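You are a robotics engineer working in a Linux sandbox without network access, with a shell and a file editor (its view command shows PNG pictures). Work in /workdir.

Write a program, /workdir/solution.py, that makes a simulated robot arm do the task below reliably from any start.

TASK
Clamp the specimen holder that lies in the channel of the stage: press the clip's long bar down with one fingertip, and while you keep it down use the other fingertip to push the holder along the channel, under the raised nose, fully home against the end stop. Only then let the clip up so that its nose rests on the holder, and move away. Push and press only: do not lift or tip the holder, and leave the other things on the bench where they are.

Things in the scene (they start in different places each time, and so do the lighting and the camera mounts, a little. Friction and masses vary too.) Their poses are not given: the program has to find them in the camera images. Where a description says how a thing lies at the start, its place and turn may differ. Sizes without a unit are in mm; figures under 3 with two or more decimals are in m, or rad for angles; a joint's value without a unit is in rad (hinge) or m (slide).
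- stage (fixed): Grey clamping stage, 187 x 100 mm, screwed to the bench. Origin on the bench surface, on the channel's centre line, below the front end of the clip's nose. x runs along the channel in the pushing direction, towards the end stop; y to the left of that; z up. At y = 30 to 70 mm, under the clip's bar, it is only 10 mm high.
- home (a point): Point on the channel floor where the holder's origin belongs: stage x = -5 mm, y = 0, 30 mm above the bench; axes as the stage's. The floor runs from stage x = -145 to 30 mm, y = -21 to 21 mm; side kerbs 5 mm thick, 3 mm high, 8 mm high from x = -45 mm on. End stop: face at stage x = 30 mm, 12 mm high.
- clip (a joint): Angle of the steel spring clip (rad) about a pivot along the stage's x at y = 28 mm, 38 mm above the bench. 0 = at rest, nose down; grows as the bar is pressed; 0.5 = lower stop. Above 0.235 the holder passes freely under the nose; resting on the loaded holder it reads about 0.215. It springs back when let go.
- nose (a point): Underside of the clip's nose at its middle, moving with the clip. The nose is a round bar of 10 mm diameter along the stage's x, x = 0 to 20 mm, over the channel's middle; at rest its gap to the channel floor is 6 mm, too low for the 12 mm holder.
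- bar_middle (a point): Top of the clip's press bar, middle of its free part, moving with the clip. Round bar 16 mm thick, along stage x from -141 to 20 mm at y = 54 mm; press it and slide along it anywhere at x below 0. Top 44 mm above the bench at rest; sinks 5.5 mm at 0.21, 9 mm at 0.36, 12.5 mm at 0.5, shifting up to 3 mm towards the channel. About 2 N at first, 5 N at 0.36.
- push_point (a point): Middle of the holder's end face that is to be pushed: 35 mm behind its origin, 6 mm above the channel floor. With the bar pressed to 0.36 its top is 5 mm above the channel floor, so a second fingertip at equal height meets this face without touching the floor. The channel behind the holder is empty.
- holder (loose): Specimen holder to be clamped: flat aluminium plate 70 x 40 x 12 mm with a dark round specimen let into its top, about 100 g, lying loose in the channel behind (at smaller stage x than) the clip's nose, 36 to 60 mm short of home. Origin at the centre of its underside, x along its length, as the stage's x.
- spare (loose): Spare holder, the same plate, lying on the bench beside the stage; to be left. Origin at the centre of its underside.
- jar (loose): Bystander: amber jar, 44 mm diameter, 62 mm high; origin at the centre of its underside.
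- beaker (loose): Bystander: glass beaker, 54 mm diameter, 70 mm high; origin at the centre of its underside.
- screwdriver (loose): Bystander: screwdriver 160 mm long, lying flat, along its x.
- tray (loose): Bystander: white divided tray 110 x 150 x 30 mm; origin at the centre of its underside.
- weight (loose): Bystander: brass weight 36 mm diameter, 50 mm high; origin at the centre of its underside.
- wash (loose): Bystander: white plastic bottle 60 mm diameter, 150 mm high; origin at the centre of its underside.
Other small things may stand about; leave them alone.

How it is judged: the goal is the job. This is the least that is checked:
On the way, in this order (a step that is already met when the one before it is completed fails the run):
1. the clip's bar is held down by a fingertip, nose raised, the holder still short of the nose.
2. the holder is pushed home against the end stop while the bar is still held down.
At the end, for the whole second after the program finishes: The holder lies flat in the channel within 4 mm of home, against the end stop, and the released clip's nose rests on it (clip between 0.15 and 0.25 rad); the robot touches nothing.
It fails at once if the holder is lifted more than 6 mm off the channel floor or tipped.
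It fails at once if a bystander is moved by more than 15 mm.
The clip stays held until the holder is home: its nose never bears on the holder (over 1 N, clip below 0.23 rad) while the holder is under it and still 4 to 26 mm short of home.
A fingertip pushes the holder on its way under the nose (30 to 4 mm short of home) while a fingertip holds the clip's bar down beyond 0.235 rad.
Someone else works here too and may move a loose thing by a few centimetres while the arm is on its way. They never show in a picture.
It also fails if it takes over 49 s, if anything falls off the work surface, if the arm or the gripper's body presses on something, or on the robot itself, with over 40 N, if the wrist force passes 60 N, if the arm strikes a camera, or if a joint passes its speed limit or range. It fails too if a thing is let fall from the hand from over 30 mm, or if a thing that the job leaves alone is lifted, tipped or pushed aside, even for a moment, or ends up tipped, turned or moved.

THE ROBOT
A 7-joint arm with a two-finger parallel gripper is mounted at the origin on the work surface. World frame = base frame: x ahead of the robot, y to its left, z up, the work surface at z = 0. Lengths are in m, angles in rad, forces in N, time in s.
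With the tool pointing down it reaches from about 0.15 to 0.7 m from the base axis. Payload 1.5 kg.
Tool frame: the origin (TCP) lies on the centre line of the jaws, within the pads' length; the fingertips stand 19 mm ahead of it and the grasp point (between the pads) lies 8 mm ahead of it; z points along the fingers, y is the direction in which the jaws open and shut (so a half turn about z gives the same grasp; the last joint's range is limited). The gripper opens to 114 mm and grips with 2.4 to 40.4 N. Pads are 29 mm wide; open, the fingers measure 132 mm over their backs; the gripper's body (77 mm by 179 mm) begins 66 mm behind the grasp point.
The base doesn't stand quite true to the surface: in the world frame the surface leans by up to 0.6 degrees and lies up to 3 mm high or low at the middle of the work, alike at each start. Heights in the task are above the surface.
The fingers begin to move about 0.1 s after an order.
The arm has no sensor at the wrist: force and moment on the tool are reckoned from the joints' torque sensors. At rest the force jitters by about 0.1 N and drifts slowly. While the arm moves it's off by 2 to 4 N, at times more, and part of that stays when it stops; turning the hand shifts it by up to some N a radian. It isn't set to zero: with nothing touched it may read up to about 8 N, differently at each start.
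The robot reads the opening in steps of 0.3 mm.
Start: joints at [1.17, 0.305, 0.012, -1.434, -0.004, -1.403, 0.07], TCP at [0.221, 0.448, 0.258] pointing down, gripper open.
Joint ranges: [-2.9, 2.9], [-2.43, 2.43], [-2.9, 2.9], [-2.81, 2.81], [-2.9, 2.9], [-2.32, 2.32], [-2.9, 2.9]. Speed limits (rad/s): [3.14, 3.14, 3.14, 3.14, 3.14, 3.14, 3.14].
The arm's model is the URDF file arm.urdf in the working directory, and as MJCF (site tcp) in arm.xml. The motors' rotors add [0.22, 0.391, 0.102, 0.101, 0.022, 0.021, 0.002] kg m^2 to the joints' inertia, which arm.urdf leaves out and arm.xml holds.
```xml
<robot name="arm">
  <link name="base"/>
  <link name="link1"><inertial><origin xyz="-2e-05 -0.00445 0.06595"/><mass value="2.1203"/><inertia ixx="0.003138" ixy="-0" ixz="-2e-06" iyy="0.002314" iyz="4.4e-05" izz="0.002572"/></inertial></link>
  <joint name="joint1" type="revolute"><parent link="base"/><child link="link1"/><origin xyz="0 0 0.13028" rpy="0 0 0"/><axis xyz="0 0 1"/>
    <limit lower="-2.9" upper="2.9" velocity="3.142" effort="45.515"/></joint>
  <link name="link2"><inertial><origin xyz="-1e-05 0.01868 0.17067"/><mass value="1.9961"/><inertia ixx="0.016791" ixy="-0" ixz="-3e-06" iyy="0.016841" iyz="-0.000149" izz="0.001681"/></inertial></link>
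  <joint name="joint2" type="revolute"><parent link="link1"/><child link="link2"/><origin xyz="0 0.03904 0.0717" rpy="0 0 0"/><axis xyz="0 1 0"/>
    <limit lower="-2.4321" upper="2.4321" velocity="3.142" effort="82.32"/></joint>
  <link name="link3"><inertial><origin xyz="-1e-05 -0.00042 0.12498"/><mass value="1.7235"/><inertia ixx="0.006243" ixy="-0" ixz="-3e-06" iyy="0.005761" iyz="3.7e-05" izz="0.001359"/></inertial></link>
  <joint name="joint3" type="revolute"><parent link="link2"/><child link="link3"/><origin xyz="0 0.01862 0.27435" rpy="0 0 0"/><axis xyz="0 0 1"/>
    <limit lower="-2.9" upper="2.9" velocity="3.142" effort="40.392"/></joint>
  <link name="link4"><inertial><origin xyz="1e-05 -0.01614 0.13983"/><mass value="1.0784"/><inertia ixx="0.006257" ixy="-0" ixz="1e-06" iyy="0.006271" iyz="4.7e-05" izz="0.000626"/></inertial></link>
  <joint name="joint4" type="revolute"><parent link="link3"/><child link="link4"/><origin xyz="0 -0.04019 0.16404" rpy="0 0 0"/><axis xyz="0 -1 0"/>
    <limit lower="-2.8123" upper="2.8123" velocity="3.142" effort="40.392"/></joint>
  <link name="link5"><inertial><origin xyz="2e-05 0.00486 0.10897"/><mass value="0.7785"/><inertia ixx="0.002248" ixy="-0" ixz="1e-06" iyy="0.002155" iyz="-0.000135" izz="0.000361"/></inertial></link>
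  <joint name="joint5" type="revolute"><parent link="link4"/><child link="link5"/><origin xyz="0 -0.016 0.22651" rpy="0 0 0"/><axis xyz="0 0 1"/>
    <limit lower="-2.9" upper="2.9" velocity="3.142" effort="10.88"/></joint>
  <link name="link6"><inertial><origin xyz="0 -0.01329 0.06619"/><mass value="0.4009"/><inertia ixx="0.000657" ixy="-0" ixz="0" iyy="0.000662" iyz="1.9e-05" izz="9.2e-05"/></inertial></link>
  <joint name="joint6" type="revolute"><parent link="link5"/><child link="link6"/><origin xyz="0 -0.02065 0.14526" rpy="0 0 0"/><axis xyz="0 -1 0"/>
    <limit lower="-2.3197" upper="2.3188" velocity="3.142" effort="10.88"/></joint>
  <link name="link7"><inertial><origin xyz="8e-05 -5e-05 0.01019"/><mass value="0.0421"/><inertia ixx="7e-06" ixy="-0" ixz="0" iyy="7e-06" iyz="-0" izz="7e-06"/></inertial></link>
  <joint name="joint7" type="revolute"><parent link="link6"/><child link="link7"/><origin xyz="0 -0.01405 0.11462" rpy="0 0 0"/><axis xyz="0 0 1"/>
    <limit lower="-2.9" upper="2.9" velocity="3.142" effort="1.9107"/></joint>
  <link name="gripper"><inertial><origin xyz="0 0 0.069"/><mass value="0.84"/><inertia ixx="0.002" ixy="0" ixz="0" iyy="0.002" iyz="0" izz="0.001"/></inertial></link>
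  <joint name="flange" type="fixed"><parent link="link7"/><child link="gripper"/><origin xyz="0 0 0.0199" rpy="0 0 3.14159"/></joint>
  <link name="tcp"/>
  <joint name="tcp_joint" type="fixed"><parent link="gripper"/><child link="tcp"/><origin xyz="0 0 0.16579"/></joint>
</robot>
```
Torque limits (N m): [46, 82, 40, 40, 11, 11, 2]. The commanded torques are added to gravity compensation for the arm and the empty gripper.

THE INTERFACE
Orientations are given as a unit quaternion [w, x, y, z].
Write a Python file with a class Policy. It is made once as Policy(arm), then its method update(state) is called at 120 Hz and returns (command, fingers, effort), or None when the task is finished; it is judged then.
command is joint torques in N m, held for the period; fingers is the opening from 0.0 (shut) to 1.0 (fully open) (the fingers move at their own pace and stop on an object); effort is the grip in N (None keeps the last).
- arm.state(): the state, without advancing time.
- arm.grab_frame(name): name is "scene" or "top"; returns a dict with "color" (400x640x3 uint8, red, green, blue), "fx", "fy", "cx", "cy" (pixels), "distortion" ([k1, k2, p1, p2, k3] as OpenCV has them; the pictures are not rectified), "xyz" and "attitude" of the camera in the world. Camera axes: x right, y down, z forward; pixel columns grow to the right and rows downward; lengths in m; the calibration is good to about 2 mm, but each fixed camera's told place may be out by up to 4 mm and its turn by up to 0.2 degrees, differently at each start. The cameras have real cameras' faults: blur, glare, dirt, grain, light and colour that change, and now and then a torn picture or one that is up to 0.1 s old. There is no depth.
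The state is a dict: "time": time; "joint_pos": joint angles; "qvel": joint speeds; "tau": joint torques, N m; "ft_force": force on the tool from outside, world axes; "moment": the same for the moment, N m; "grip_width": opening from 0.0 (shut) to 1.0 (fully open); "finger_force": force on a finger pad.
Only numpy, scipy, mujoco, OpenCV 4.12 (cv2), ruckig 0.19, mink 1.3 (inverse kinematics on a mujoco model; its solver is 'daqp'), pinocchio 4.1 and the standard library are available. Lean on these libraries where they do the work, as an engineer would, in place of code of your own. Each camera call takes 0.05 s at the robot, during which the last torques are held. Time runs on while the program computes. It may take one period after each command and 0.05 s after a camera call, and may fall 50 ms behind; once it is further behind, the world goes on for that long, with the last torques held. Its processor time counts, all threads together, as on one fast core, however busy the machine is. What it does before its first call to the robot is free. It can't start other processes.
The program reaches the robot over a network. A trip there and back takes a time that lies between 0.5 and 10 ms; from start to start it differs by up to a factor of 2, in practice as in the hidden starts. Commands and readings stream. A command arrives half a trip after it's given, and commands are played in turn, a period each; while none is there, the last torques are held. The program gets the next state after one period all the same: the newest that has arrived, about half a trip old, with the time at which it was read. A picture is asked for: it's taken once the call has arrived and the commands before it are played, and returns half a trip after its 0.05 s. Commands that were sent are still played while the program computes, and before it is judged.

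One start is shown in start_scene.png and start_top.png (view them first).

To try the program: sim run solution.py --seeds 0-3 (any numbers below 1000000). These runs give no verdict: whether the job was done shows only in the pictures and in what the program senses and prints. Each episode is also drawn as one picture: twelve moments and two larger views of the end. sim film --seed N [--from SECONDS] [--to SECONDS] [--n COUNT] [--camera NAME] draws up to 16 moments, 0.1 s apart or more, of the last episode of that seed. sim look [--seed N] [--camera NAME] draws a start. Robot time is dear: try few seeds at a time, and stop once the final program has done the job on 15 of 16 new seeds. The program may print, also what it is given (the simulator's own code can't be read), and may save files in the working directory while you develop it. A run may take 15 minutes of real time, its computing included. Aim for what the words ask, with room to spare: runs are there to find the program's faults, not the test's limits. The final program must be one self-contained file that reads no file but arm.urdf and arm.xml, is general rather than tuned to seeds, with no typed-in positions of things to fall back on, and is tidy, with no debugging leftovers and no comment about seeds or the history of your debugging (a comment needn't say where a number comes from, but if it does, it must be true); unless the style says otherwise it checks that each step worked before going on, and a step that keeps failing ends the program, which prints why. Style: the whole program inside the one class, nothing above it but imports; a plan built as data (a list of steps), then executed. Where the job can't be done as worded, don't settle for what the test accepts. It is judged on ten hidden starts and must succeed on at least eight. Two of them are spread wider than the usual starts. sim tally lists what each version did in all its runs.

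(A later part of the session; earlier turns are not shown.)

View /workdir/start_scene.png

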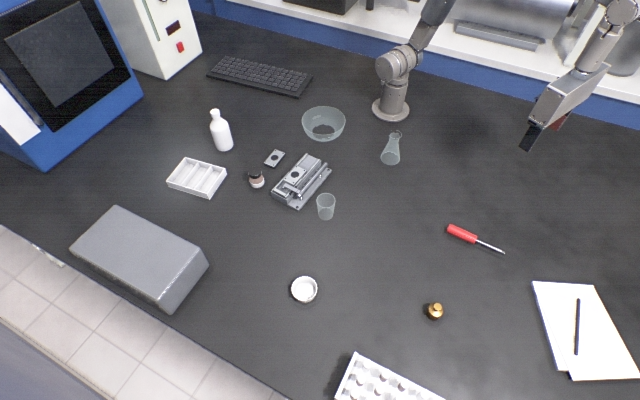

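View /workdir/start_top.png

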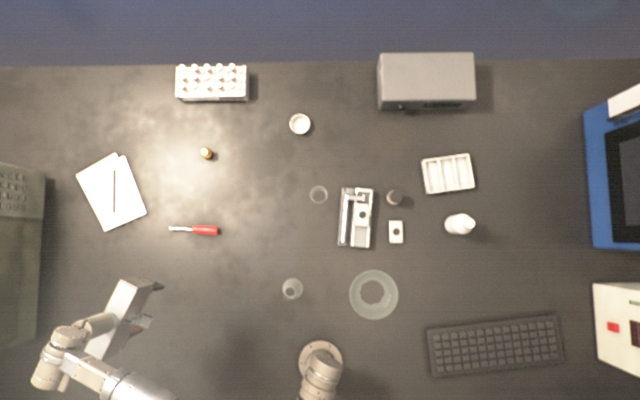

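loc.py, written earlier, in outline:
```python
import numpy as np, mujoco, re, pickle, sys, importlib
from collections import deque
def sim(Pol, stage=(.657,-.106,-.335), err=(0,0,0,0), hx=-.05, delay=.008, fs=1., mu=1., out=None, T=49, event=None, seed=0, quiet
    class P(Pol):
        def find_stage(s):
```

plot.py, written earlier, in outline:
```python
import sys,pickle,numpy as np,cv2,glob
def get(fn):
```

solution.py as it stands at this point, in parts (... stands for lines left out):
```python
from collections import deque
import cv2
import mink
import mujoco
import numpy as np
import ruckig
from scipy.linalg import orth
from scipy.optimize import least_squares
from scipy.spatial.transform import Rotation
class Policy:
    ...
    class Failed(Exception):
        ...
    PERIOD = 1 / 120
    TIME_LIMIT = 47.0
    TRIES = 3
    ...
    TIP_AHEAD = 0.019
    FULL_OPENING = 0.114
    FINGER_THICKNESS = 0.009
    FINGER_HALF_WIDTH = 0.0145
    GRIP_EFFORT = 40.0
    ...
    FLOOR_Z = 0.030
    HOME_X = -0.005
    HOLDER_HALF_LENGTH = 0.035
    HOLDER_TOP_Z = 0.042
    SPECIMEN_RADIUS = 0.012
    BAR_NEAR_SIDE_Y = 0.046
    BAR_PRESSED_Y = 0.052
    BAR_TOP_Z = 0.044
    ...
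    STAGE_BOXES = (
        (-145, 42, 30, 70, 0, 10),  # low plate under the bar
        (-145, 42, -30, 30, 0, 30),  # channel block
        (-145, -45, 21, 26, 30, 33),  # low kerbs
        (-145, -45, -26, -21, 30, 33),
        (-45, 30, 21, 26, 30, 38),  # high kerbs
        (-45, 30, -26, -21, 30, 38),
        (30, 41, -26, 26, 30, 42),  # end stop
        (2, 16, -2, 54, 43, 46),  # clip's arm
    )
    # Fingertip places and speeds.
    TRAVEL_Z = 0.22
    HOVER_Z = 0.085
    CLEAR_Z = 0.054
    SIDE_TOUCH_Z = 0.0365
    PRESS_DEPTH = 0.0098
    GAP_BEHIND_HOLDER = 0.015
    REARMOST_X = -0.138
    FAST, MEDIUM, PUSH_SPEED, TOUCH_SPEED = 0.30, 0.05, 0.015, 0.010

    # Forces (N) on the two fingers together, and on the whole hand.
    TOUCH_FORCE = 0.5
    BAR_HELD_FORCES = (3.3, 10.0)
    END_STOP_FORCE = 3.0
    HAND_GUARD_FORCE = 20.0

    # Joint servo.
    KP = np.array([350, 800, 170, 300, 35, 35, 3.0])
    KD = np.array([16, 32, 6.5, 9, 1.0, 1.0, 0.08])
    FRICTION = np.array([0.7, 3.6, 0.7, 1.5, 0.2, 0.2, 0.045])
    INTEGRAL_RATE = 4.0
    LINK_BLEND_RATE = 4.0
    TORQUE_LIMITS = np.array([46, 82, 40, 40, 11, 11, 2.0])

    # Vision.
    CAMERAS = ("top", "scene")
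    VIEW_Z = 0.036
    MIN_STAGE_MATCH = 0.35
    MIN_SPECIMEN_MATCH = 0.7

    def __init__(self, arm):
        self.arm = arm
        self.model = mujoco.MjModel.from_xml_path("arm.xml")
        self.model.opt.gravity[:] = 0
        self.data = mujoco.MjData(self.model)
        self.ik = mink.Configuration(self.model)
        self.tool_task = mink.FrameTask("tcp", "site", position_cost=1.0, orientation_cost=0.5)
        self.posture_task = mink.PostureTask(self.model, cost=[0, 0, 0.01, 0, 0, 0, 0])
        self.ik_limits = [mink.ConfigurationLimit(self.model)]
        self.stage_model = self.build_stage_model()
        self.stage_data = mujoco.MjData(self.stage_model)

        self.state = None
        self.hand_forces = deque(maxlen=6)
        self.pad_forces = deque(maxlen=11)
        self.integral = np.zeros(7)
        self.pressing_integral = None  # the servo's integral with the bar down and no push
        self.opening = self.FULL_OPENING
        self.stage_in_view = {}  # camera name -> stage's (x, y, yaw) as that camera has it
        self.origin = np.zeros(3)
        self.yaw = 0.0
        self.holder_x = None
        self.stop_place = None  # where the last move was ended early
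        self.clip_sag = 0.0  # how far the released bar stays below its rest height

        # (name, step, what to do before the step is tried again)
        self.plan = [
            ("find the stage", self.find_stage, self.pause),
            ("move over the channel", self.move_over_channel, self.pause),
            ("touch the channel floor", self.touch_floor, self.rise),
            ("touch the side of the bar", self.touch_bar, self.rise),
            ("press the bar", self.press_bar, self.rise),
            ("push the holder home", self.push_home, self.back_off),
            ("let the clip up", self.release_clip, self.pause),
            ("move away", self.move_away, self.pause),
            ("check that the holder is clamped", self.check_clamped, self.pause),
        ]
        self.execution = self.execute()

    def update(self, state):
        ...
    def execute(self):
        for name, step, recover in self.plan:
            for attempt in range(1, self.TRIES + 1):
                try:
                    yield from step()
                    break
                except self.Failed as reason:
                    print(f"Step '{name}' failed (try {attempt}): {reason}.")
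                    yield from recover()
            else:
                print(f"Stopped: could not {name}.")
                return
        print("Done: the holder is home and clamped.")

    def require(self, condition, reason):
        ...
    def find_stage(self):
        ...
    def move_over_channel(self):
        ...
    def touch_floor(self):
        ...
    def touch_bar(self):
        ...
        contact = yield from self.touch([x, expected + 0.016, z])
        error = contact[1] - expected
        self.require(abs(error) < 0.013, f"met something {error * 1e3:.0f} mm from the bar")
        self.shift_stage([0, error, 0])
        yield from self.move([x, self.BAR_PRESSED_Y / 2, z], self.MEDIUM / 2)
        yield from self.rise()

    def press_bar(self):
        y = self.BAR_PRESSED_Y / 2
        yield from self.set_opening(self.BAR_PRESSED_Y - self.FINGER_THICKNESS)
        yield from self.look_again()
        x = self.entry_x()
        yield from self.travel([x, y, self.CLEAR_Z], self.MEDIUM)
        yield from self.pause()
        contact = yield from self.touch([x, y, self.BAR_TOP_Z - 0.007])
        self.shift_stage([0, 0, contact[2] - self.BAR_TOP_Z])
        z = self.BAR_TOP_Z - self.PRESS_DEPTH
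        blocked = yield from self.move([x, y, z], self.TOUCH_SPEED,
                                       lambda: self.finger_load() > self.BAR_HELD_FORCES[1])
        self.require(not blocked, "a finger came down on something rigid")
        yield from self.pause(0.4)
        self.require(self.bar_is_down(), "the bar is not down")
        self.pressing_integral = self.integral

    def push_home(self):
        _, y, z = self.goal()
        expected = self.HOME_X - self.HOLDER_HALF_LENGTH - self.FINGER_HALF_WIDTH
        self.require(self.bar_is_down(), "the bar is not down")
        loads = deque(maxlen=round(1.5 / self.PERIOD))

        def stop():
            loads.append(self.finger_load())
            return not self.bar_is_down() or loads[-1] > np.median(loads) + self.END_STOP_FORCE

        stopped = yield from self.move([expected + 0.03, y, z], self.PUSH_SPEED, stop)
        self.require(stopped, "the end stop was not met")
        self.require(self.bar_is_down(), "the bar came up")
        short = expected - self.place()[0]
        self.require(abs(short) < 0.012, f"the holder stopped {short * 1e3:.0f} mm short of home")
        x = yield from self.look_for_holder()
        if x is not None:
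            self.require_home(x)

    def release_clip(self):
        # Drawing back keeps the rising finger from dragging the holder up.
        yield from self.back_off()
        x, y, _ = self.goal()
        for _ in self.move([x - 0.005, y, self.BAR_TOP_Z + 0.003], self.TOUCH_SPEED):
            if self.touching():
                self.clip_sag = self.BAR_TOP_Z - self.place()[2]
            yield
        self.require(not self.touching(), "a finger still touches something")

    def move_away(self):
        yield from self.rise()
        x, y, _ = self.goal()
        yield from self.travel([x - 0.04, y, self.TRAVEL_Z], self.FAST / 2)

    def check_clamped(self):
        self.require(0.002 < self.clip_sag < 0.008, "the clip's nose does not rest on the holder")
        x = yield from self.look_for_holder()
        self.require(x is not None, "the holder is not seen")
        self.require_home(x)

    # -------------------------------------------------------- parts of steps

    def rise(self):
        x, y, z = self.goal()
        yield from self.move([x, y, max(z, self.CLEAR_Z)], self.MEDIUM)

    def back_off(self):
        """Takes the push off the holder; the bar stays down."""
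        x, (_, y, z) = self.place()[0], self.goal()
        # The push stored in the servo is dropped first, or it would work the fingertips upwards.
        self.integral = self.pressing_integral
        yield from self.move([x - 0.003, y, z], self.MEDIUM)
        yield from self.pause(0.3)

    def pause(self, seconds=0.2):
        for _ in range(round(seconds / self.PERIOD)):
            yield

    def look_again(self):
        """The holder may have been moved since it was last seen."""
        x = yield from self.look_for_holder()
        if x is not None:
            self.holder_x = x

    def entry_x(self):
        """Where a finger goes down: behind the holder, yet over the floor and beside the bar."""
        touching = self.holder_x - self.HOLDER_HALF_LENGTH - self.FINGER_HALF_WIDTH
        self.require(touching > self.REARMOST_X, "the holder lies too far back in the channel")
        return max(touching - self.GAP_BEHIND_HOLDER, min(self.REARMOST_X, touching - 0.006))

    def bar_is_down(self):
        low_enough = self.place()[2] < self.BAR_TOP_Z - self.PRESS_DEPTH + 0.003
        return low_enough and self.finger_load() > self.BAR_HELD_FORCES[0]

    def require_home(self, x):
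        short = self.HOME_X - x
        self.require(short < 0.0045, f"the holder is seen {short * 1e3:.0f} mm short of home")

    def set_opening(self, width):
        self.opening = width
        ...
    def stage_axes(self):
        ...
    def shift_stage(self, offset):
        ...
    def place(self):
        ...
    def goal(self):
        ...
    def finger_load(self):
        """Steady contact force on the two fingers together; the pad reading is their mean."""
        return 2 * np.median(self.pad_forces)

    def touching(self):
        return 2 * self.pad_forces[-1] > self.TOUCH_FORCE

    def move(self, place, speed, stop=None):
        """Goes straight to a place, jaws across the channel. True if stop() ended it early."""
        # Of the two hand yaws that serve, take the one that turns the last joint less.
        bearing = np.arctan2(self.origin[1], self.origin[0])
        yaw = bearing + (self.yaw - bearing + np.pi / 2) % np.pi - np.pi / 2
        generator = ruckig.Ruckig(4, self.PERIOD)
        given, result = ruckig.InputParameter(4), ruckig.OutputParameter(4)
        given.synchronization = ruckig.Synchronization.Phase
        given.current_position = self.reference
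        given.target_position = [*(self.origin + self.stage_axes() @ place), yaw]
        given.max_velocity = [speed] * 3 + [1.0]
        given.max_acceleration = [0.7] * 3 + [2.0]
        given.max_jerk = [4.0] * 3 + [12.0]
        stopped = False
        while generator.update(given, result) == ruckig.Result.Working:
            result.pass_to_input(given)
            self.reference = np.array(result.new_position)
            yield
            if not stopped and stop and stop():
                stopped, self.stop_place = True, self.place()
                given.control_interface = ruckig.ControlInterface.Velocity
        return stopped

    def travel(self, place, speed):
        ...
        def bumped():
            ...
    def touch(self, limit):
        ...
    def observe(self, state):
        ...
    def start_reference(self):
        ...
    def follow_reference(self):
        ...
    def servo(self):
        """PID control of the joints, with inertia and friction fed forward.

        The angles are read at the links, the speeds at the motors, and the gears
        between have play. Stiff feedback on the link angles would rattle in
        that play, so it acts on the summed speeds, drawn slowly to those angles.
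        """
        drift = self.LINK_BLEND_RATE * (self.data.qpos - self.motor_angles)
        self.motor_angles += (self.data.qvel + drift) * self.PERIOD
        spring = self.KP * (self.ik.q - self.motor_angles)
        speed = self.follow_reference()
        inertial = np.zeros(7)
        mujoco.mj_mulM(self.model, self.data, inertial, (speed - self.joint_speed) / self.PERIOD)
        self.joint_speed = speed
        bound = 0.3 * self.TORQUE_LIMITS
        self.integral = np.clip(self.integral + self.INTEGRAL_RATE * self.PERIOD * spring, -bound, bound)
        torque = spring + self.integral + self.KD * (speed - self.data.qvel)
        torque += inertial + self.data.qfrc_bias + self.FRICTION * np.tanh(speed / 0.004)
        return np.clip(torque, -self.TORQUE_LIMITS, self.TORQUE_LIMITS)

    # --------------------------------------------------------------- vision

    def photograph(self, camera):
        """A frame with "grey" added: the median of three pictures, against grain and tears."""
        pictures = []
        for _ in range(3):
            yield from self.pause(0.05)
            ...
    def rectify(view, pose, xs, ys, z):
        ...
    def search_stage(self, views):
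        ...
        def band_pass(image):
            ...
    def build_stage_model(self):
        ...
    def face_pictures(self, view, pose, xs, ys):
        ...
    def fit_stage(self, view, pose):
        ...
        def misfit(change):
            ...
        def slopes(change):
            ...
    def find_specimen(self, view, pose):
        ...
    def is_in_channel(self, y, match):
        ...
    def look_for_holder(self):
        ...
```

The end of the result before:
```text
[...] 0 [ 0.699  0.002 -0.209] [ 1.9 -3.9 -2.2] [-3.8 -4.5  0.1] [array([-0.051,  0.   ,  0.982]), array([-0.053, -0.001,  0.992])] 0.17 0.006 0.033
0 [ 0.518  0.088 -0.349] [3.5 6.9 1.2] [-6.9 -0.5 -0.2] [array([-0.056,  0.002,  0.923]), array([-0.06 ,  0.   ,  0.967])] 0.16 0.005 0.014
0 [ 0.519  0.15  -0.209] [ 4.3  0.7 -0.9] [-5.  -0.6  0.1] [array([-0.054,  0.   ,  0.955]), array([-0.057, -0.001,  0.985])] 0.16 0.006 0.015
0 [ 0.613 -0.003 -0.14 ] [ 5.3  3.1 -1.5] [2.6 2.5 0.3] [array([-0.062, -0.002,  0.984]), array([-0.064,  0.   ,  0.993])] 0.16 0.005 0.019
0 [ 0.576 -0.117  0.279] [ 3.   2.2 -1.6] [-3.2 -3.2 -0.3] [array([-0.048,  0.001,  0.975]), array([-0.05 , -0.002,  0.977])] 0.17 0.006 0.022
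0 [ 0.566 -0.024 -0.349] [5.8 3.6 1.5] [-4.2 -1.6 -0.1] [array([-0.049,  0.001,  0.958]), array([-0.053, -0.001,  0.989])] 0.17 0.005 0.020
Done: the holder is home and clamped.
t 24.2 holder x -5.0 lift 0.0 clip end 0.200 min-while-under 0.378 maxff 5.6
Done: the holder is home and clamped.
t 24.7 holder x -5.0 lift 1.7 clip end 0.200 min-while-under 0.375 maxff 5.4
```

```bash
cd /workdir; python - <<'E'
s=open('solution.py').read()
def rep(a,b):
    global s
    assert a in s,a
    s=s.replace(a,b)
def between(a,b,new):
    global s
    i=s.index(a); j=s.index(b,i); s=s[:i]+new+s[j:]
between('    def back_off','    def pause','''    def back_off(self):
        """Swivels the hand on the finger that holds the bar, so that the other one leaves the holder."""
        x, (_, y, z) = self.place()[0], self.goal()
        # The push stored in the servo is dropped first, or it would work the fingertips upwards.
        self.integral = self.pressing_integral
        x += self.SWIVEL * self.BAR_PRESSED_Y / 2 - 0.002
        yield from self.move([x, y, z], self.MEDIUM, swivel=self.SWIVEL)
        yield from self.pause(0.4)

''')
rep("        # Drawing back keeps the rising finger from dragging the holder up.\n","        # Backing off first keeps the rising finger from dragging the holder up.\n")
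rep("self.move([x - 0.005, y, self.BAR_TOP_Z + 0.003], self.TOUCH_SPEED)","self.move([x - 0.002, y, self.BAR_TOP_Z + 0.003], self.TOUCH_SPEED, swivel=self.SWIVEL)")
rep("speed, stop=None):","speed, stop=None, swivel=0.0):")
rep("% np.pi - np.pi / 2\n","% np.pi - np.pi / 2 + swivel\n")
rep("    REARMOST_X = -0.138\n","    REARMOST_X = -0.138\n    SWIVEL = -0.09  # rad\n")
open('solution.py','w').write(s)
E
cat > lt.py <<'E'
from loc import *
from solution import Policy
from multiprocessing import Pool
import io,contextlib
def f(i):
    r=np.random.default_rng(i); k=dict(stage=(r.uniform(.48,.73),r.uniform(-.22,.25),r.uniform(-.55,.55)),err=(r.uniform(-.008,.008),r.uniform(-.008,.008),r.uniform(-.005,.005),r.uniform(-.015,.015)),hx=r.uniform(-.075,-.04),delay=r.uniform(.002,.009),fs=r.uniform(.7,1.3),mu=r.uniform(.5,1.4),seed=i)
    b=io.StringIO()
    with contextlib.redirect_stdout(b): sim(Policy,out='loc%d.pkl'%i,**k)
    return '%d %s %s hx%.3f d%.3f fs%.1f mu%.1f\n   '%(i,np.round(k['stage'],2),np.round(np.array(k['err'])*1e3),k['hx'],k['delay'],k['fs'],k['mu'])+b.getvalue().replace('Done: the holder is home and clamped.\n','OK ')
with Pool(4) as p: print(''.join(p.map(f,range(24))))
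E
OMP_NUM_THREADS=1 python lt.py
```

```text
0 [ 0.64 -0.09 -0.5 ] [-8.  5.  4.  3.] hx-0.049 d0.006 fs1.3 mu1.2
   Step 'push the holder home' failed (try 1): the holder stopped 56 mm short of home.
OK t 27.2 holder x -5.1 lift 0.0 clip end 0.200 min-while-under 0.378 maxff 5.7
1 [ 0.61  0.23 -0.39] [ 7. -3. -1. 10.] hx-0.061 d0.006 fs0.7 mu1.2
   OK t 25.6 holder x -5.0 lift 0.0 clip end 0.200 min-while-under 0.374 maxff 5.4
2 [ 0.55 -0.08  0.35] [-7.  2.  2. -9.] hx-0.073 d0.004 fs1.1 mu1.0
   OK t 27.2 holder x -5.0 lift 0.0 clip end 0.200 min-while-under 0.381 maxff 5.4
3 [ 0.5  -0.11  0.33] [ 1. -6. -1. -1.] hx-0.069 d0.007 fs0.8 mu0.9
   Step 'push the holder home' failed (try 1): the bar came up.
Step 'push the holder home' failed (try 2): the holder stopped 55 mm short of home.
Step 'push the holder home' failed (try 3): the holder stopped 54 mm short of home.
Stopped: could not push the holder home.
t 21.8 holder x -51.8 lift 0.0 clip end -0.009 min-while-under -1.000 maxff 9.8
4 [0.72 0.02 0.52] [-7.  2. -1.  9.] hx-0.069 d0.008 fs1.0 mu1.3
   Step 'push the holder home' failed (try 1): the bar came up.
Step 'push the holder home' failed (try 2): the holder stopped 43 mm short of home.
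Step 'push the holder home' failed (try 3): the holder stopped 32 mm short of home.
Stopped: could not push the holder home.
t 21.3 holder x -39.2 lift 0.2 clip end -0.005 min-while-under -1.000 maxff 7.8
5 [0.68 0.16 0.02] [-3. -7. -1. -3.] hx-0.073 d0.002 fs1.3 mu1.1
   OK t 27.1 holder x -5.0 lift 0.0 clip end 0.200 min-while-under 0.383 maxff 5.6
6 [ 0.61 -0.06 -0.14] [-2.  8.  1.  5.] hx-0.063 d0.007 fs0.8 mu0.5
   OK t 25.7 holder x -5.0 lift 0.1 clip end 0.200 min-while-under 0.380 maxff 5.4
7 [0.64 0.2  0.3 ] [ -4.  -3.   4. -15.] hx-0.046 d0.008 fs1.0 mu0.8
   OK t 25.0 holder x -5.1 lift 0.0 clip end 0.200 min-while-under 0.379 maxff 5.4
8 [ 0.56  0.24 -0.2 ] [ 5.  6. -1. -2.] hx-0.062 d0.003 fs1.0 mu0.7
   OK t 24.7 holder x -5.0 lift 0.0 clip end 0.200 min-while-under 0.375 maxff 5.2
9 [ 0.7  -0.09  0.11] [ 4.  3.  4. 11.] hx-0.043 d0.002 fs1.0 mu0.9
   OK t 24.8 holder x -5.0 lift 0.0 clip end 0.200 min-while-under 0.370 maxff 5.3
10 [ 0.72 -0.12  0.36] [-6.  0. -4.  6.] hx-0.046 d0.005 fs1.3 mu1.2
   Step 'push the holder home' failed (try 1): the holder stopped 23 mm short of home.
Step 'push the holder home' failed (try 2): the holder stopped 23 mm short of home.
Step 'push the holder home' failed (try 3): the holder stopped 23 mm short of home.
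Stopped: could not push the holder home.
t 22.5 holder x -35.0 lift 0.0 clip end -0.008 min-while-under -0.020 maxff 9.1
11 [0.51 0.01 0.11] [ -8.  -6.   4. -13.] hx-0.070 d0.009 fs1.1 mu0.8
   OK t 27.9 holder x -5.1 lift 0.0 clip end 0.200 min-while-under 0.383 maxff 5.2
12 [ 0.54  0.22 -0.34] [-5. -2. -3.  5.] hx-0.071 d0.008 fs1.2 mu0.5
   OK t 26.4 holder x -5.0 lift 0.0 clip end 0.200 min-while-under 0.384 maxff 5.6
13 [0.7  0.18 0.34] [-4. -7.  4.  3.] hx-0.075 d0.008 fs1.3 mu0.8
   OK t 27.2 holder x -5.0 lift 0.0 clip end 0.200 min-while-under 0.377 maxff 5.7
14 [ 0.69 -0.05  0.22] [6. 2. 0. 8.] hx-0.050 d0.005 fs1.0 mu1.2
   OK t 24.6 holder x -5.0 lift 0.0 clip end 0.200 min-while-under 0.369 maxff 5.6
15 [ 0.65  0.16 -0.17] [-7.  1. -4.  7.] hx-0.063 d0.005 fs1.3 mu1.2
   OK t 25.7 holder x -5.0 lift 0.0 clip end 0.200 min-while-under 0.378 maxff 5.4
16 [ 0.62 -0.02 -0.45] [-2.  2. -5. 11.] hx-0.045 d0.002 fs1.2 mu0.7
   Step 'push the holder home' failed (try 1): the holder stopped 12 mm short of home.
OK t 25.4 holder x -5.0 lift 0.0 clip end 0.200 min-while-under 0.332 maxff 6.1
17 [ 0.69 -0.14  0.06] [-2. -5. -1. -2.] hx-0.054 d0.007 fs0.7 mu0.7
   OK t 26.5 holder x -5.0 lift 0.2 clip end 0.200 min-while-under 0.379 maxff 5.6
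18 [ 0.58  0.12 -0.24] [-7.  8.  1.  4.] hx-0.055 d0.005 fs0.8 mu0.8
   OK t 24.8 holder x -5.0 lift 0.0 clip end 0.200 min-while-under 0.380 maxff 5.5
19 [ 0.59  0.22 -0.25] [-7. -3.  2.  8.] hx-0.056 d0.004 fs1.2 mu1.3
   Step 'push the holder home' failed (try 1): the holder stopped 64 mm short of home.
OK t 29.1 holder x -5.0 lift 0.0 clip end 0.200 min-while-under 0.377 maxff 5.7
20 [ 0.55 -0.   -0.42] [  0.  -1.  -4. -12.] hx-0.040 d0.007 fs1.0 mu1.1
   OK t 23.5 holder x -5.0 lift 0.0 clip end 0.200 min-while-under 0.371 maxff 5.7
21 [0.68 0.06 0.23] [-7.  2.  5. -2.] hx-0.071 d0.009 fs1.1 mu0.7
   OK t 26.8 holder x -5.0 lift 0.0 clip end 0.200 min-while-under 0.382 maxff 5.6
22 [ 0.57 -0.13 -0.45] [ 2. -1.  5. 11.] hx-0.046 d0.002 fs1.0 mu1.0
   OK t 25.1 holder x -5.0 lift 0.0 clip end 0.200 min-while-under 0.375 maxff 5.5
23 [ 0.65  0.08 -0.41] [-6.  2.  4. -9.] hx-0.067 d0.007 fs1.0 mu0.9
   OK t 25.8 holder x -5.0 lift 0.0 clip end 0.200 min-while-under 0.379 maxff 5.8
```

```bash
cd /workdir; cat > an6.py <<'E'
from plot import *
P=[]
for fn in sys.argv[1:]:
    A=get(fn); t=A['time']; t0=t[np.argmax((A['grip_width']<.5)&(A['grip_width']>.3)&(A['finger_force']>.3))]; k=(t>t0-.5)&(t<t0+9)
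    P.append(np.hstack([panel(t[k],(A['p']-A['g'])[k],fn+' err',W=650,H=300,lim=(-12,6)),panel(t[k],np.c_[A['f'],A['finger_force']*2][k],'f',W=650,H=300,lim=(-15,15)),panel(t[k],(A['joint_pos']-A['qref'])[k]*1e3,'qerr',W=650,H=300,lim=(-30,30))]))
cv2.imwrite('z.png',np.vstack(P))
E
python an6.py loc10.pkl loc3.pkl loc4.pkl loc0.pkl data/run_1799221673802019541.pkl
```

View /workdir/z.png

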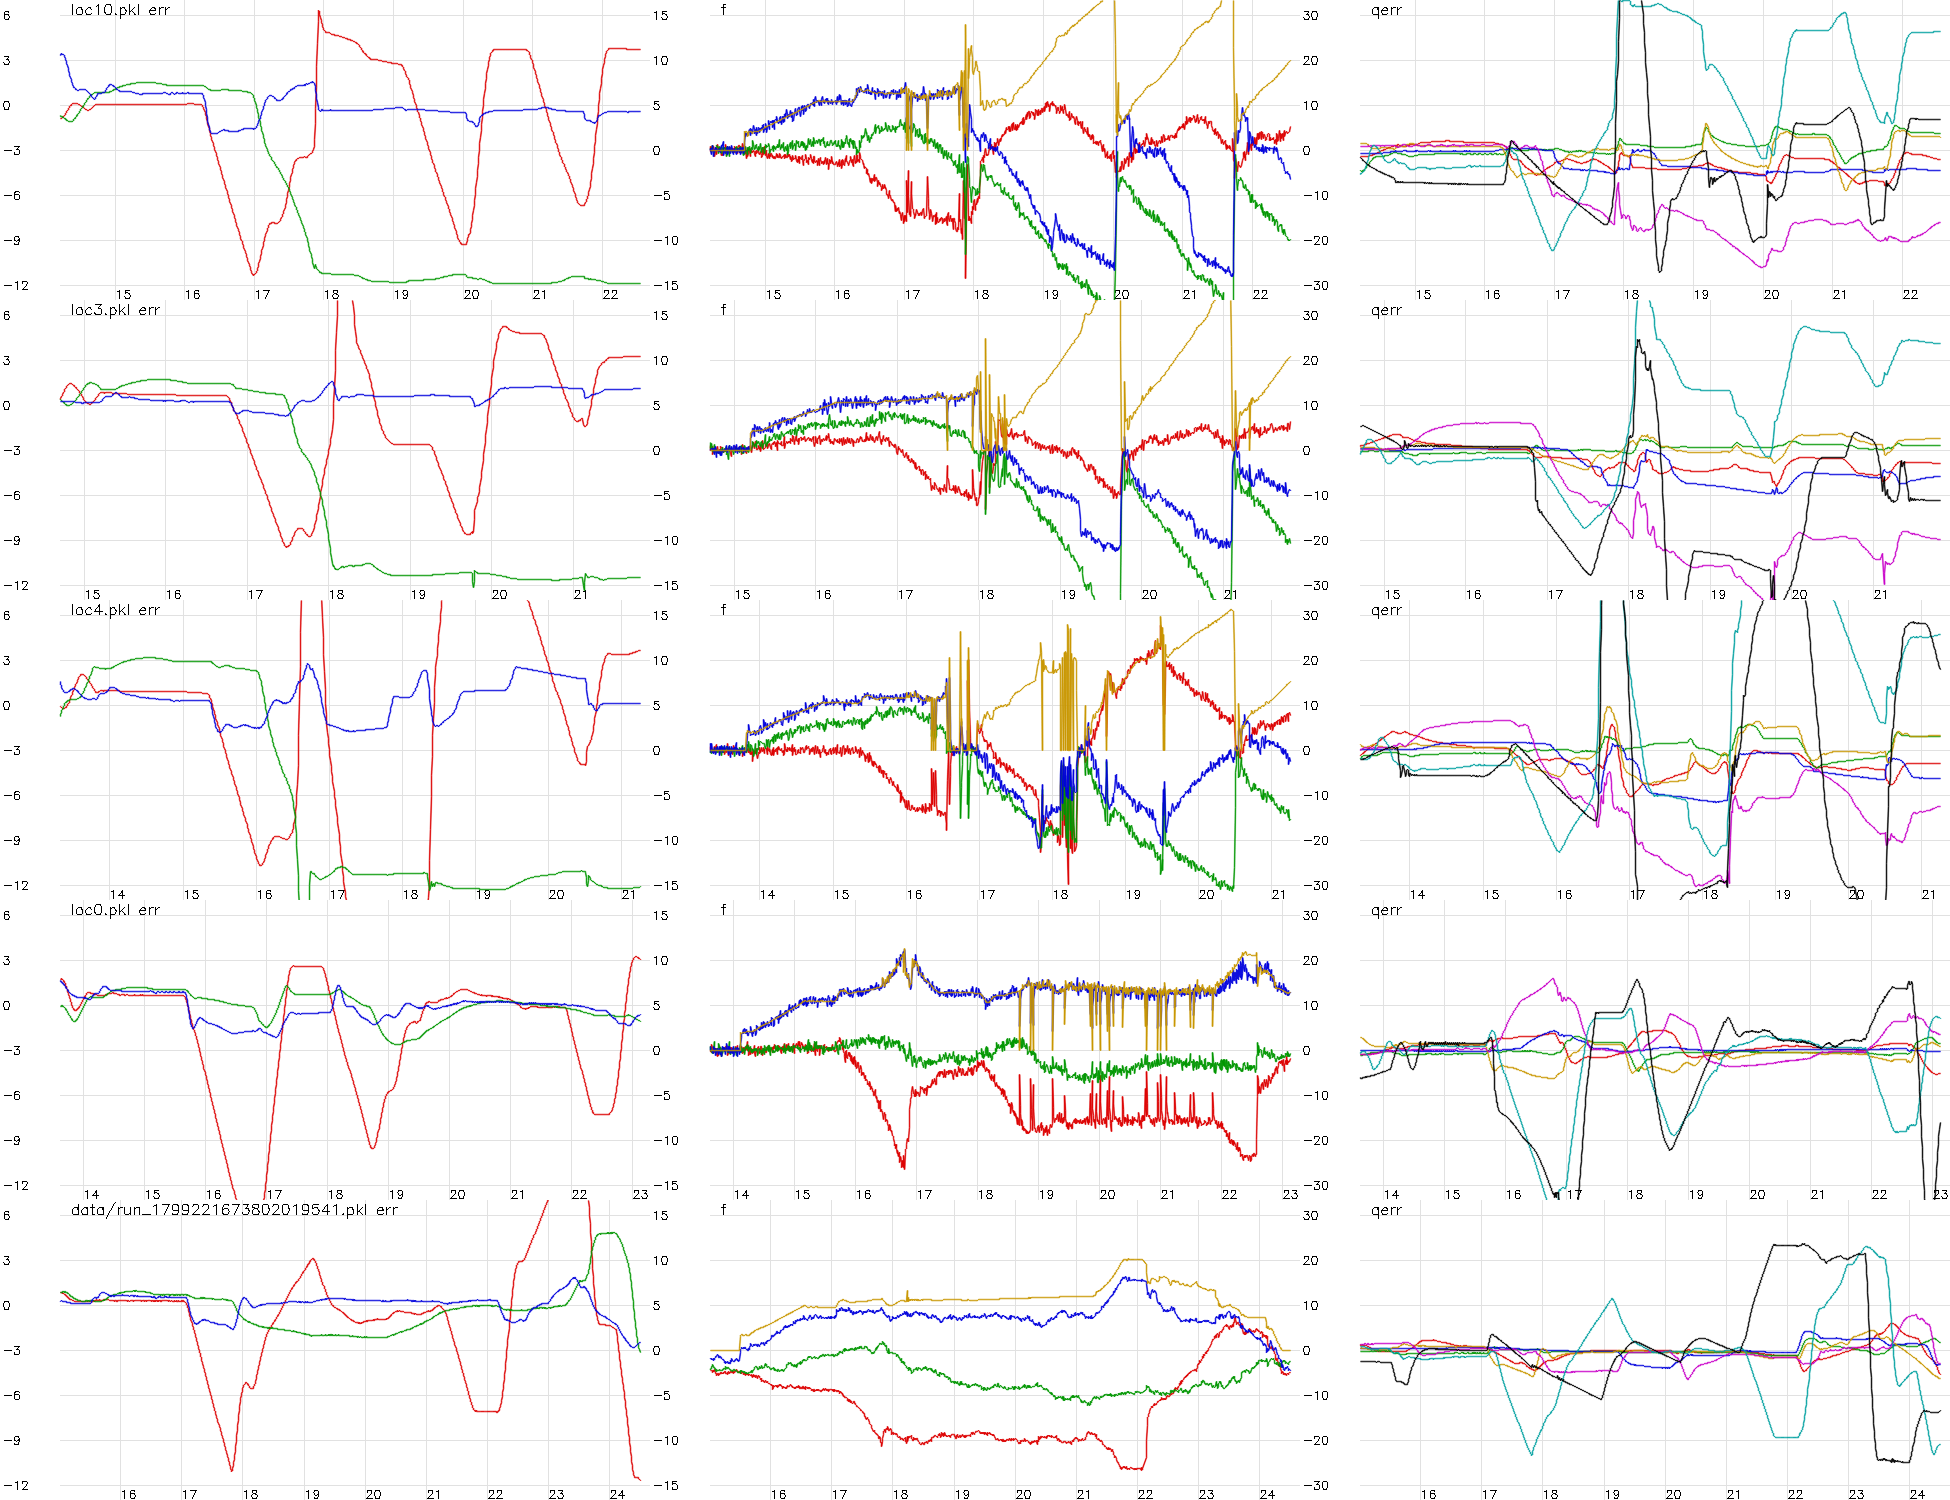

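```bash
cd /workdir; python - <<'E'
s=open('solution.py').read()
def rep(a,b):
    global s
    assert a in s,a
    s=s.replace(a,b)
def between(a,b,new):
    global s
    i=s.index(a); j=s.index(b,i); s=s[:i]+new+s[j:]
rep("    SWIVEL = -0.09  # rad\n","")
rep("    # Forces (N) on the two","""    # The hand works askew (rad), so the pad lies across the round bar and cannot
    # easily slide off it. Skewing further swings the pushing finger off the holder.
    SKEW = -0.35
    RELEASE_SKEW = -0.44
    FINGER_SPACING = BAR_PRESSED_Y / np.cos(SKEW)
    PUSHING_EDGE_AHEAD = (FINGER_HALF_WIDTH * np.cos(SKEW)
                          + (FINGER_SPACING - FINGER_THICKNESS) / 2 * np.sin(SKEW))

    # Forces (N) on the two""")
rep("    END_STOP_FORCE = 3.0\n","    END_STOP_FORCE = 3.0\n    JAM_FORCE = 15.0\n")
rep("    TORQUE_LIMITS = np.array([46, 82, 40, 40, 11, 11, 2.0])\n","""    TORQUE_LIMITS = np.array([46, 82, 40, 40, 11, 11, 2.0])
    # Fingertip servo on the bar, along the stage's axes: N/m and N/(m s).
    TIP_KP = np.array([500, 700, 500.0])
    TIP_KI = np.array([2500, 0, 6000.0])
    TIP_FORCE_LIMIT = 18.0
""")
rep("        self.pressing_integral = None  # the servo's integral with the bar down and no push\n","        self.tip_force = None  # the fingertip servo's integral; None while off the bar\n        self.skew = 0.0\n")
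rep("speed, stop=None, swivel=0.0):","speed, stop=None):")
rep(" + swivel\n"," + self.skew\n")
rep('"""Goes straight to a place, jaws across the channel. True','"""Goes straight to a place, turning to the present skew. True')
between('    def press_bar','    def move_away','''    def press_bar(self):
        y = self.BAR_PRESSED_Y / 2
        yield from self.set_opening(self.FINGER_SPACING - self.FINGER_THICKNESS)
        yield from self.look_again()
        self.skew = self.SKEW
        x = self.entry_x(self.PUSHING_EDGE_AHEAD)
        yield from self.travel([x, y, self.CLEAR_Z], self.MEDIUM)
        yield from self.pause()
        contact = yield from self.touch([x, y, self.BAR_TOP_Z - 0.007])
        self.integral, self.tip_force = np.zeros(7), np.zeros(3)
        z = contact[2] - self.PRESS_DEPTH
        blocked = yield from self.move([x, y, z], self.TOUCH_SPEED,
                                       lambda: self.finger_load() > self.BAR_HELD_FORCES[1])
        self.require(not blocked, "a finger came down on something rigid")
        self.shift_stage([0, 0, contact[2] - self.BAR_TOP_Z])
        yield from self.pause(0.3)
        self.require(self.bar_is_down(), "the bar is not down")

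    def push_home(self):
        if not self.bar_is_down():
            yield from self.rise()
            yield from self.press_bar()
        _, y, z = self.goal()
        expected = self.HOME_X - self.HOLDER_HALF_LENGTH - self.PUSHING_EDGE_AHEAD
        loads = deque(maxlen=round(1.5 / self.PERIOD))

        def near_home():
            return abs(self.place()[0] - expected) < 0.015

        def stop():
            loads.append(self.finger_load())
            limit = np.median(loads) + self.END_STOP_FORCE if near_home() else self.JAM_FORCE
            return loads[-1] > limit or not self.bar_is_down()

        self.skew = self.SKEW
        stopped = yield from self.move([expected + 0.025, y, z], self.PUSH_SPEED, stop)
        self.require(self.bar_is_down(), "the bar came up")
        self.require(stopped and near_home(), "the end stop was not met where it should be")
        x = yield from self.look_for_holder()
        if x is not None:
            self.require_home(x)

    def release_clip(self):
        # Backing off first keeps the rising finger from dragging the holder up.
        yield from self.back_off()
        x, y, _ = self.goal()
        for _ in self.move([x - 0.002, y, self.BAR_TOP_Z], self.TOUCH_SPEED):
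            if self.touching():
                self.clip_sag = self.BAR_TOP_Z - self.place()[2]
            yield
        yield from self.rise()
        self.require(not self.touching(), "a finger still touches something")

''')
rep('''    def move_away(self):
        yield from self.rise()
''','''    def move_away(self):
''')
rep('''    def rise(self):
''','''    def rise(self):
        self.tip_force = None
''')
between('    def back_off','    def pause','''    def back_off(self):
        """Swivels the hand on the finger that holds the bar, so that the other one leaves the holder."""
        if self.tip_force is None:
            return
        x, (_, y, z) = self.place()[0], self.goal()
        self.tip_force[0] = 0.0
        self.skew = self.RELEASE_SKEW
        x += (self.RELEASE_SKEW - self.SKEW) * self.FINGER_SPACING / 2 - 0.001
        yield from self.move([x, y, z], self.MEDIUM)
        yield from self.pause(0.4)

''')
between('    def entry_x','    def require_home','''    def entry_x(self, edge_ahead=FINGER_HALF_WIDTH):
        """Where the hand goes down: behind the holder, yet over the floor and the bar."""
        touching = self.holder_x - self.HOLDER_HALF_LENGTH - edge_ahead
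        self.require(touching > self.REARMOST_X - 0.005, "the holder lies too far back in the channel")
        return max(touching - self.GAP_BEHIND_HOLDER, min(self.REARMOST_X, touching - 0.006))

    def bar_is_down(self):
        _, y, z = self.place()
        in_place = abs(y - self.BAR_PRESSED_Y / 2) < 0.009 and z < self.BAR_TOP_Z - self.PRESS_DEPTH + 0.003
        return in_place and self.finger_load() > self.BAR_HELD_FORCES[0]

''')
between("        bound = 0.3 *","        return np.clip(torque","""        torque = spring + self.KD * (speed - self.data.qvel)
        torque += inertial + self.data.qfrc_bias + self.FRICTION * np.tanh(speed / 0.004)
        if self.tip_force is None:
            bound = 0.2 * self.TORQUE_LIMITS
            self.integral = np.clip(self.integral + self.INTEGRAL_RATE * self.PERIOD * spring, -bound, bound)
            torque += self.integral
        else:
            torque += self.fingertip_servo()
""")
rep("    # --------------------------------------------------------------- vision",'''    def fingertip_servo(self):
        """Torques that carry the bar's spring and drag.

        There is no integral across the bar: it would store a side force while
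        the pad sticks, and steer the finger off the bar once it slides.
        """
        error = self.goal() - self.place()
        self.tip_force = np.clip(self.tip_force + self.TIP_KI * self.PERIOD * error,
                                 -self.TIP_FORCE_LIMIT, self.TIP_FORCE_LIMIT)
        axes = self.stage_axes()
        finger = self.tip + axes @ [-np.sin(self.skew), np.cos(self.skew), 0] * self.FINGER_SPACING / 2
        jacobian = np.zeros((3, 7))
        mujoco.mj_jac(self.model, self.data, jacobian, None, finger, self.model.body("gripper").id)
        return jacobian.T @ axes @ (self.tip_force + self.TIP_KP * error)

    # --------------------------------------------------------------- vision''')
open('solution.py','w').write(s)
E
OMP_NUM_THREADS=1 python lt.py; python an6.py loc10.pkl loc3.pkl loc4.pkl loc0.pkl loc16.pkl
```

View /workdir/z.png

```text
0 [ 0.64 -0.09 -0.5 ] [-8.  5.  4.  3.] hx-0.049 d0.006 fs1.3 mu1.2
   OK t 25.4 holder x -5.0 lift 0.2 clip end 0.200 min-while-under 0.375 maxff 5.8
1 [ 0.61  0.23 -0.39] [ 7. -3. -1. 10.] hx-0.061 d0.006 fs0.7 mu1.2
   OK t 25.6 holder x -5.0 lift 0.1 clip end 0.200 min-while-under 0.386 maxff 5.6
2 [ 0.55 -0.08  0.35] [-7.  2.  2. -9.] hx-0.073 d0.004 fs1.1 mu1.0
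   OK t 27.5 holder x -5.4 lift 0.1 clip end 0.200 min-while-under 0.388 maxff 5.5
3 [ 0.5  -0.11  0.33] [ 1. -6. -1. -1.] hx-0.069 d0.007 fs0.8 mu0.9
   OK t 27.3 holder x -5.0 lift 0.2 clip end 0.200 min-while-under 0.387 maxff 6.1
4 [0.72 0.02 0.52] [-7.  2. -1.  9.] hx-0.069 d0.008 fs1.0 mu1.3
   OK t 25.9 holder x -5.0 lift 0.0 clip end 0.200 min-while-under 0.390 maxff 5.9
5 [0.68 0.16 0.02] [-3. -7. -1. -3.] hx-0.073 d0.002 fs1.3 mu1.1
   OK t 27.4 holder x -5.2 lift 0.2 clip end 0.200 min-while-under 0.384 maxff 5.6
6 [ 0.61 -0.06 -0.14] [-2.  8.  1.  5.] hx-0.063 d0.007 fs0.8 mu0.5
   OK t 26.1 holder x -5.0 lift 0.1 clip end 0.200 min-while-under 0.381 maxff 5.4
7 [0.64 0.2  0.3 ] [ -4.  -3.   4. -15.] hx-0.046 d0.008 fs1.0 mu0.8
   OK t 25.3 holder x -5.0 lift 0.1 clip end 0.200 min-while-under 0.374 maxff 5.6
8 [ 0.56  0.24 -0.2 ] [ 5.  6. -1. -2.] hx-0.062 d0.003 fs1.0 mu0.7
   OK t 25.0 holder x -5.0 lift 0.1 clip end 0.200 min-while-under 0.377 maxff 5.4
9 [ 0.7  -0.09  0.11] [ 4.  3.  4. 11.] hx-0.043 d0.002 fs1.0 mu0.9
   OK t 25.1 holder x -5.1 lift 0.1 clip end 0.200 min-while-under 0.389 maxff 5.5
10 [ 0.72 -0.12  0.36] [-6.  0. -4.  6.] hx-0.046 d0.005 fs1.3 mu1.2
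   OK t 25.1 holder x -5.2 lift 0.2 clip end 0.200 min-while-under 0.394 maxff 5.7
11 [0.51 0.01 0.11] [ -8.  -6.   4. -13.] hx-0.070 d0.009 fs1.1 mu0.8
   OK t 28.2 holder x -5.0 lift 0.1 clip end 0.200 min-while-under 0.375 maxff 5.4
12 [ 0.54  0.22 -0.34] [-5. -2. -3.  5.] hx-0.071 d0.008 fs1.2 mu0.5
   Step 'push the holder home' failed (try 1): the end stop was not met where it should be.
OK t 28.4 holder x -5.0 lift 0.0 clip end 0.200 min-while-under 0.380 maxff 5.6
13 [0.7  0.18 0.34] [-4. -7.  4.  3.] hx-0.075 d0.008 fs1.3 mu0.8
   OK t 27.4 holder x -5.0 lift 0.2 clip end 0.200 min-while-under 0.381 maxff 5.8
14 [ 0.69 -0.05  0.22] [6. 2. 0. 8.] hx-0.050 d0.005 fs1.0 mu1.2
   OK t 24.9 holder x -5.1 lift 0.1 clip end 0.200 min-while-under 0.392 maxff 5.7
15 [ 0.65  0.16 -0.17] [-7.  1. -4.  7.] hx-0.063 d0.005 fs1.3 mu1.2
   OK t 26.3 holder x -5.0 lift 0.2 clip end 0.200 min-while-under 0.382 maxff 5.7
16 [ 0.62 -0.02 -0.45] [-2.  2. -5. 11.] hx-0.045 d0.002 fs1.2 mu0.7
   OK t 24.5 holder x -5.0 lift 0.1 clip end 0.200 min-while-under 0.379 maxff 5.8
17 [ 0.69 -0.14  0.06] [-2. -5. -1. -2.] hx-0.054 d0.007 fs0.7 mu0.7
   OK t 26.8 holder x -5.0 lift 0.1 clip end 0.200 min-while-under 0.383 maxff 5.8
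18 [ 0.58  0.12 -0.24] [-7.  8.  1.  4.] hx-0.055 d0.005 fs0.8 mu0.8
   OK t 25.1 holder x -5.0 lift 0.1 clip end 0.200 min-while-under 0.378 maxff 5.5
19 [ 0.59  0.22 -0.25] [-7. -3.  2.  8.] hx-0.056 d0.004 fs1.2 mu1.3
   OK t 26.9 holder x -5.0 lift 0.2 clip end 0.200 min-while-under 0.385 maxff 5.6
20 [ 0.55 -0.   -0.42] [  0.  -1.  -4. -12.] hx-0.040 d0.007 fs1.0 mu1.1
   OK t 23.8 holder x -5.2 lift 0.1 clip end 0.200 min-while-under 0.380 maxff 5.7
21 [0.68 0.06 0.23] [-7.  2.  5. -2.] hx-0.071 d0.009 fs1.1 mu0.7
   OK t 27.0 holder x -5.0 lift 0.1 clip end 0.200 min-while-under 0.384 maxff 5.6
22 [ 0.57 -0.13 -0.45] [ 2. -1.  5. 11.] hx-0.046 d0.002 fs1.0 mu1.0
   OK t 25.4 holder x -5.0 lift 0.1 clip end 0.200 min-while-under 0.384 maxff 5.5
23 [ 0.65  0.08 -0.41] [-6.  2.  4. -9.] hx-0.067 d0.007 fs1.0 mu0.9
   OK t 26.2 holder x -5.1 lift 0.1 clip end 0.200 min-while-under 0.377 maxff 5.7
```

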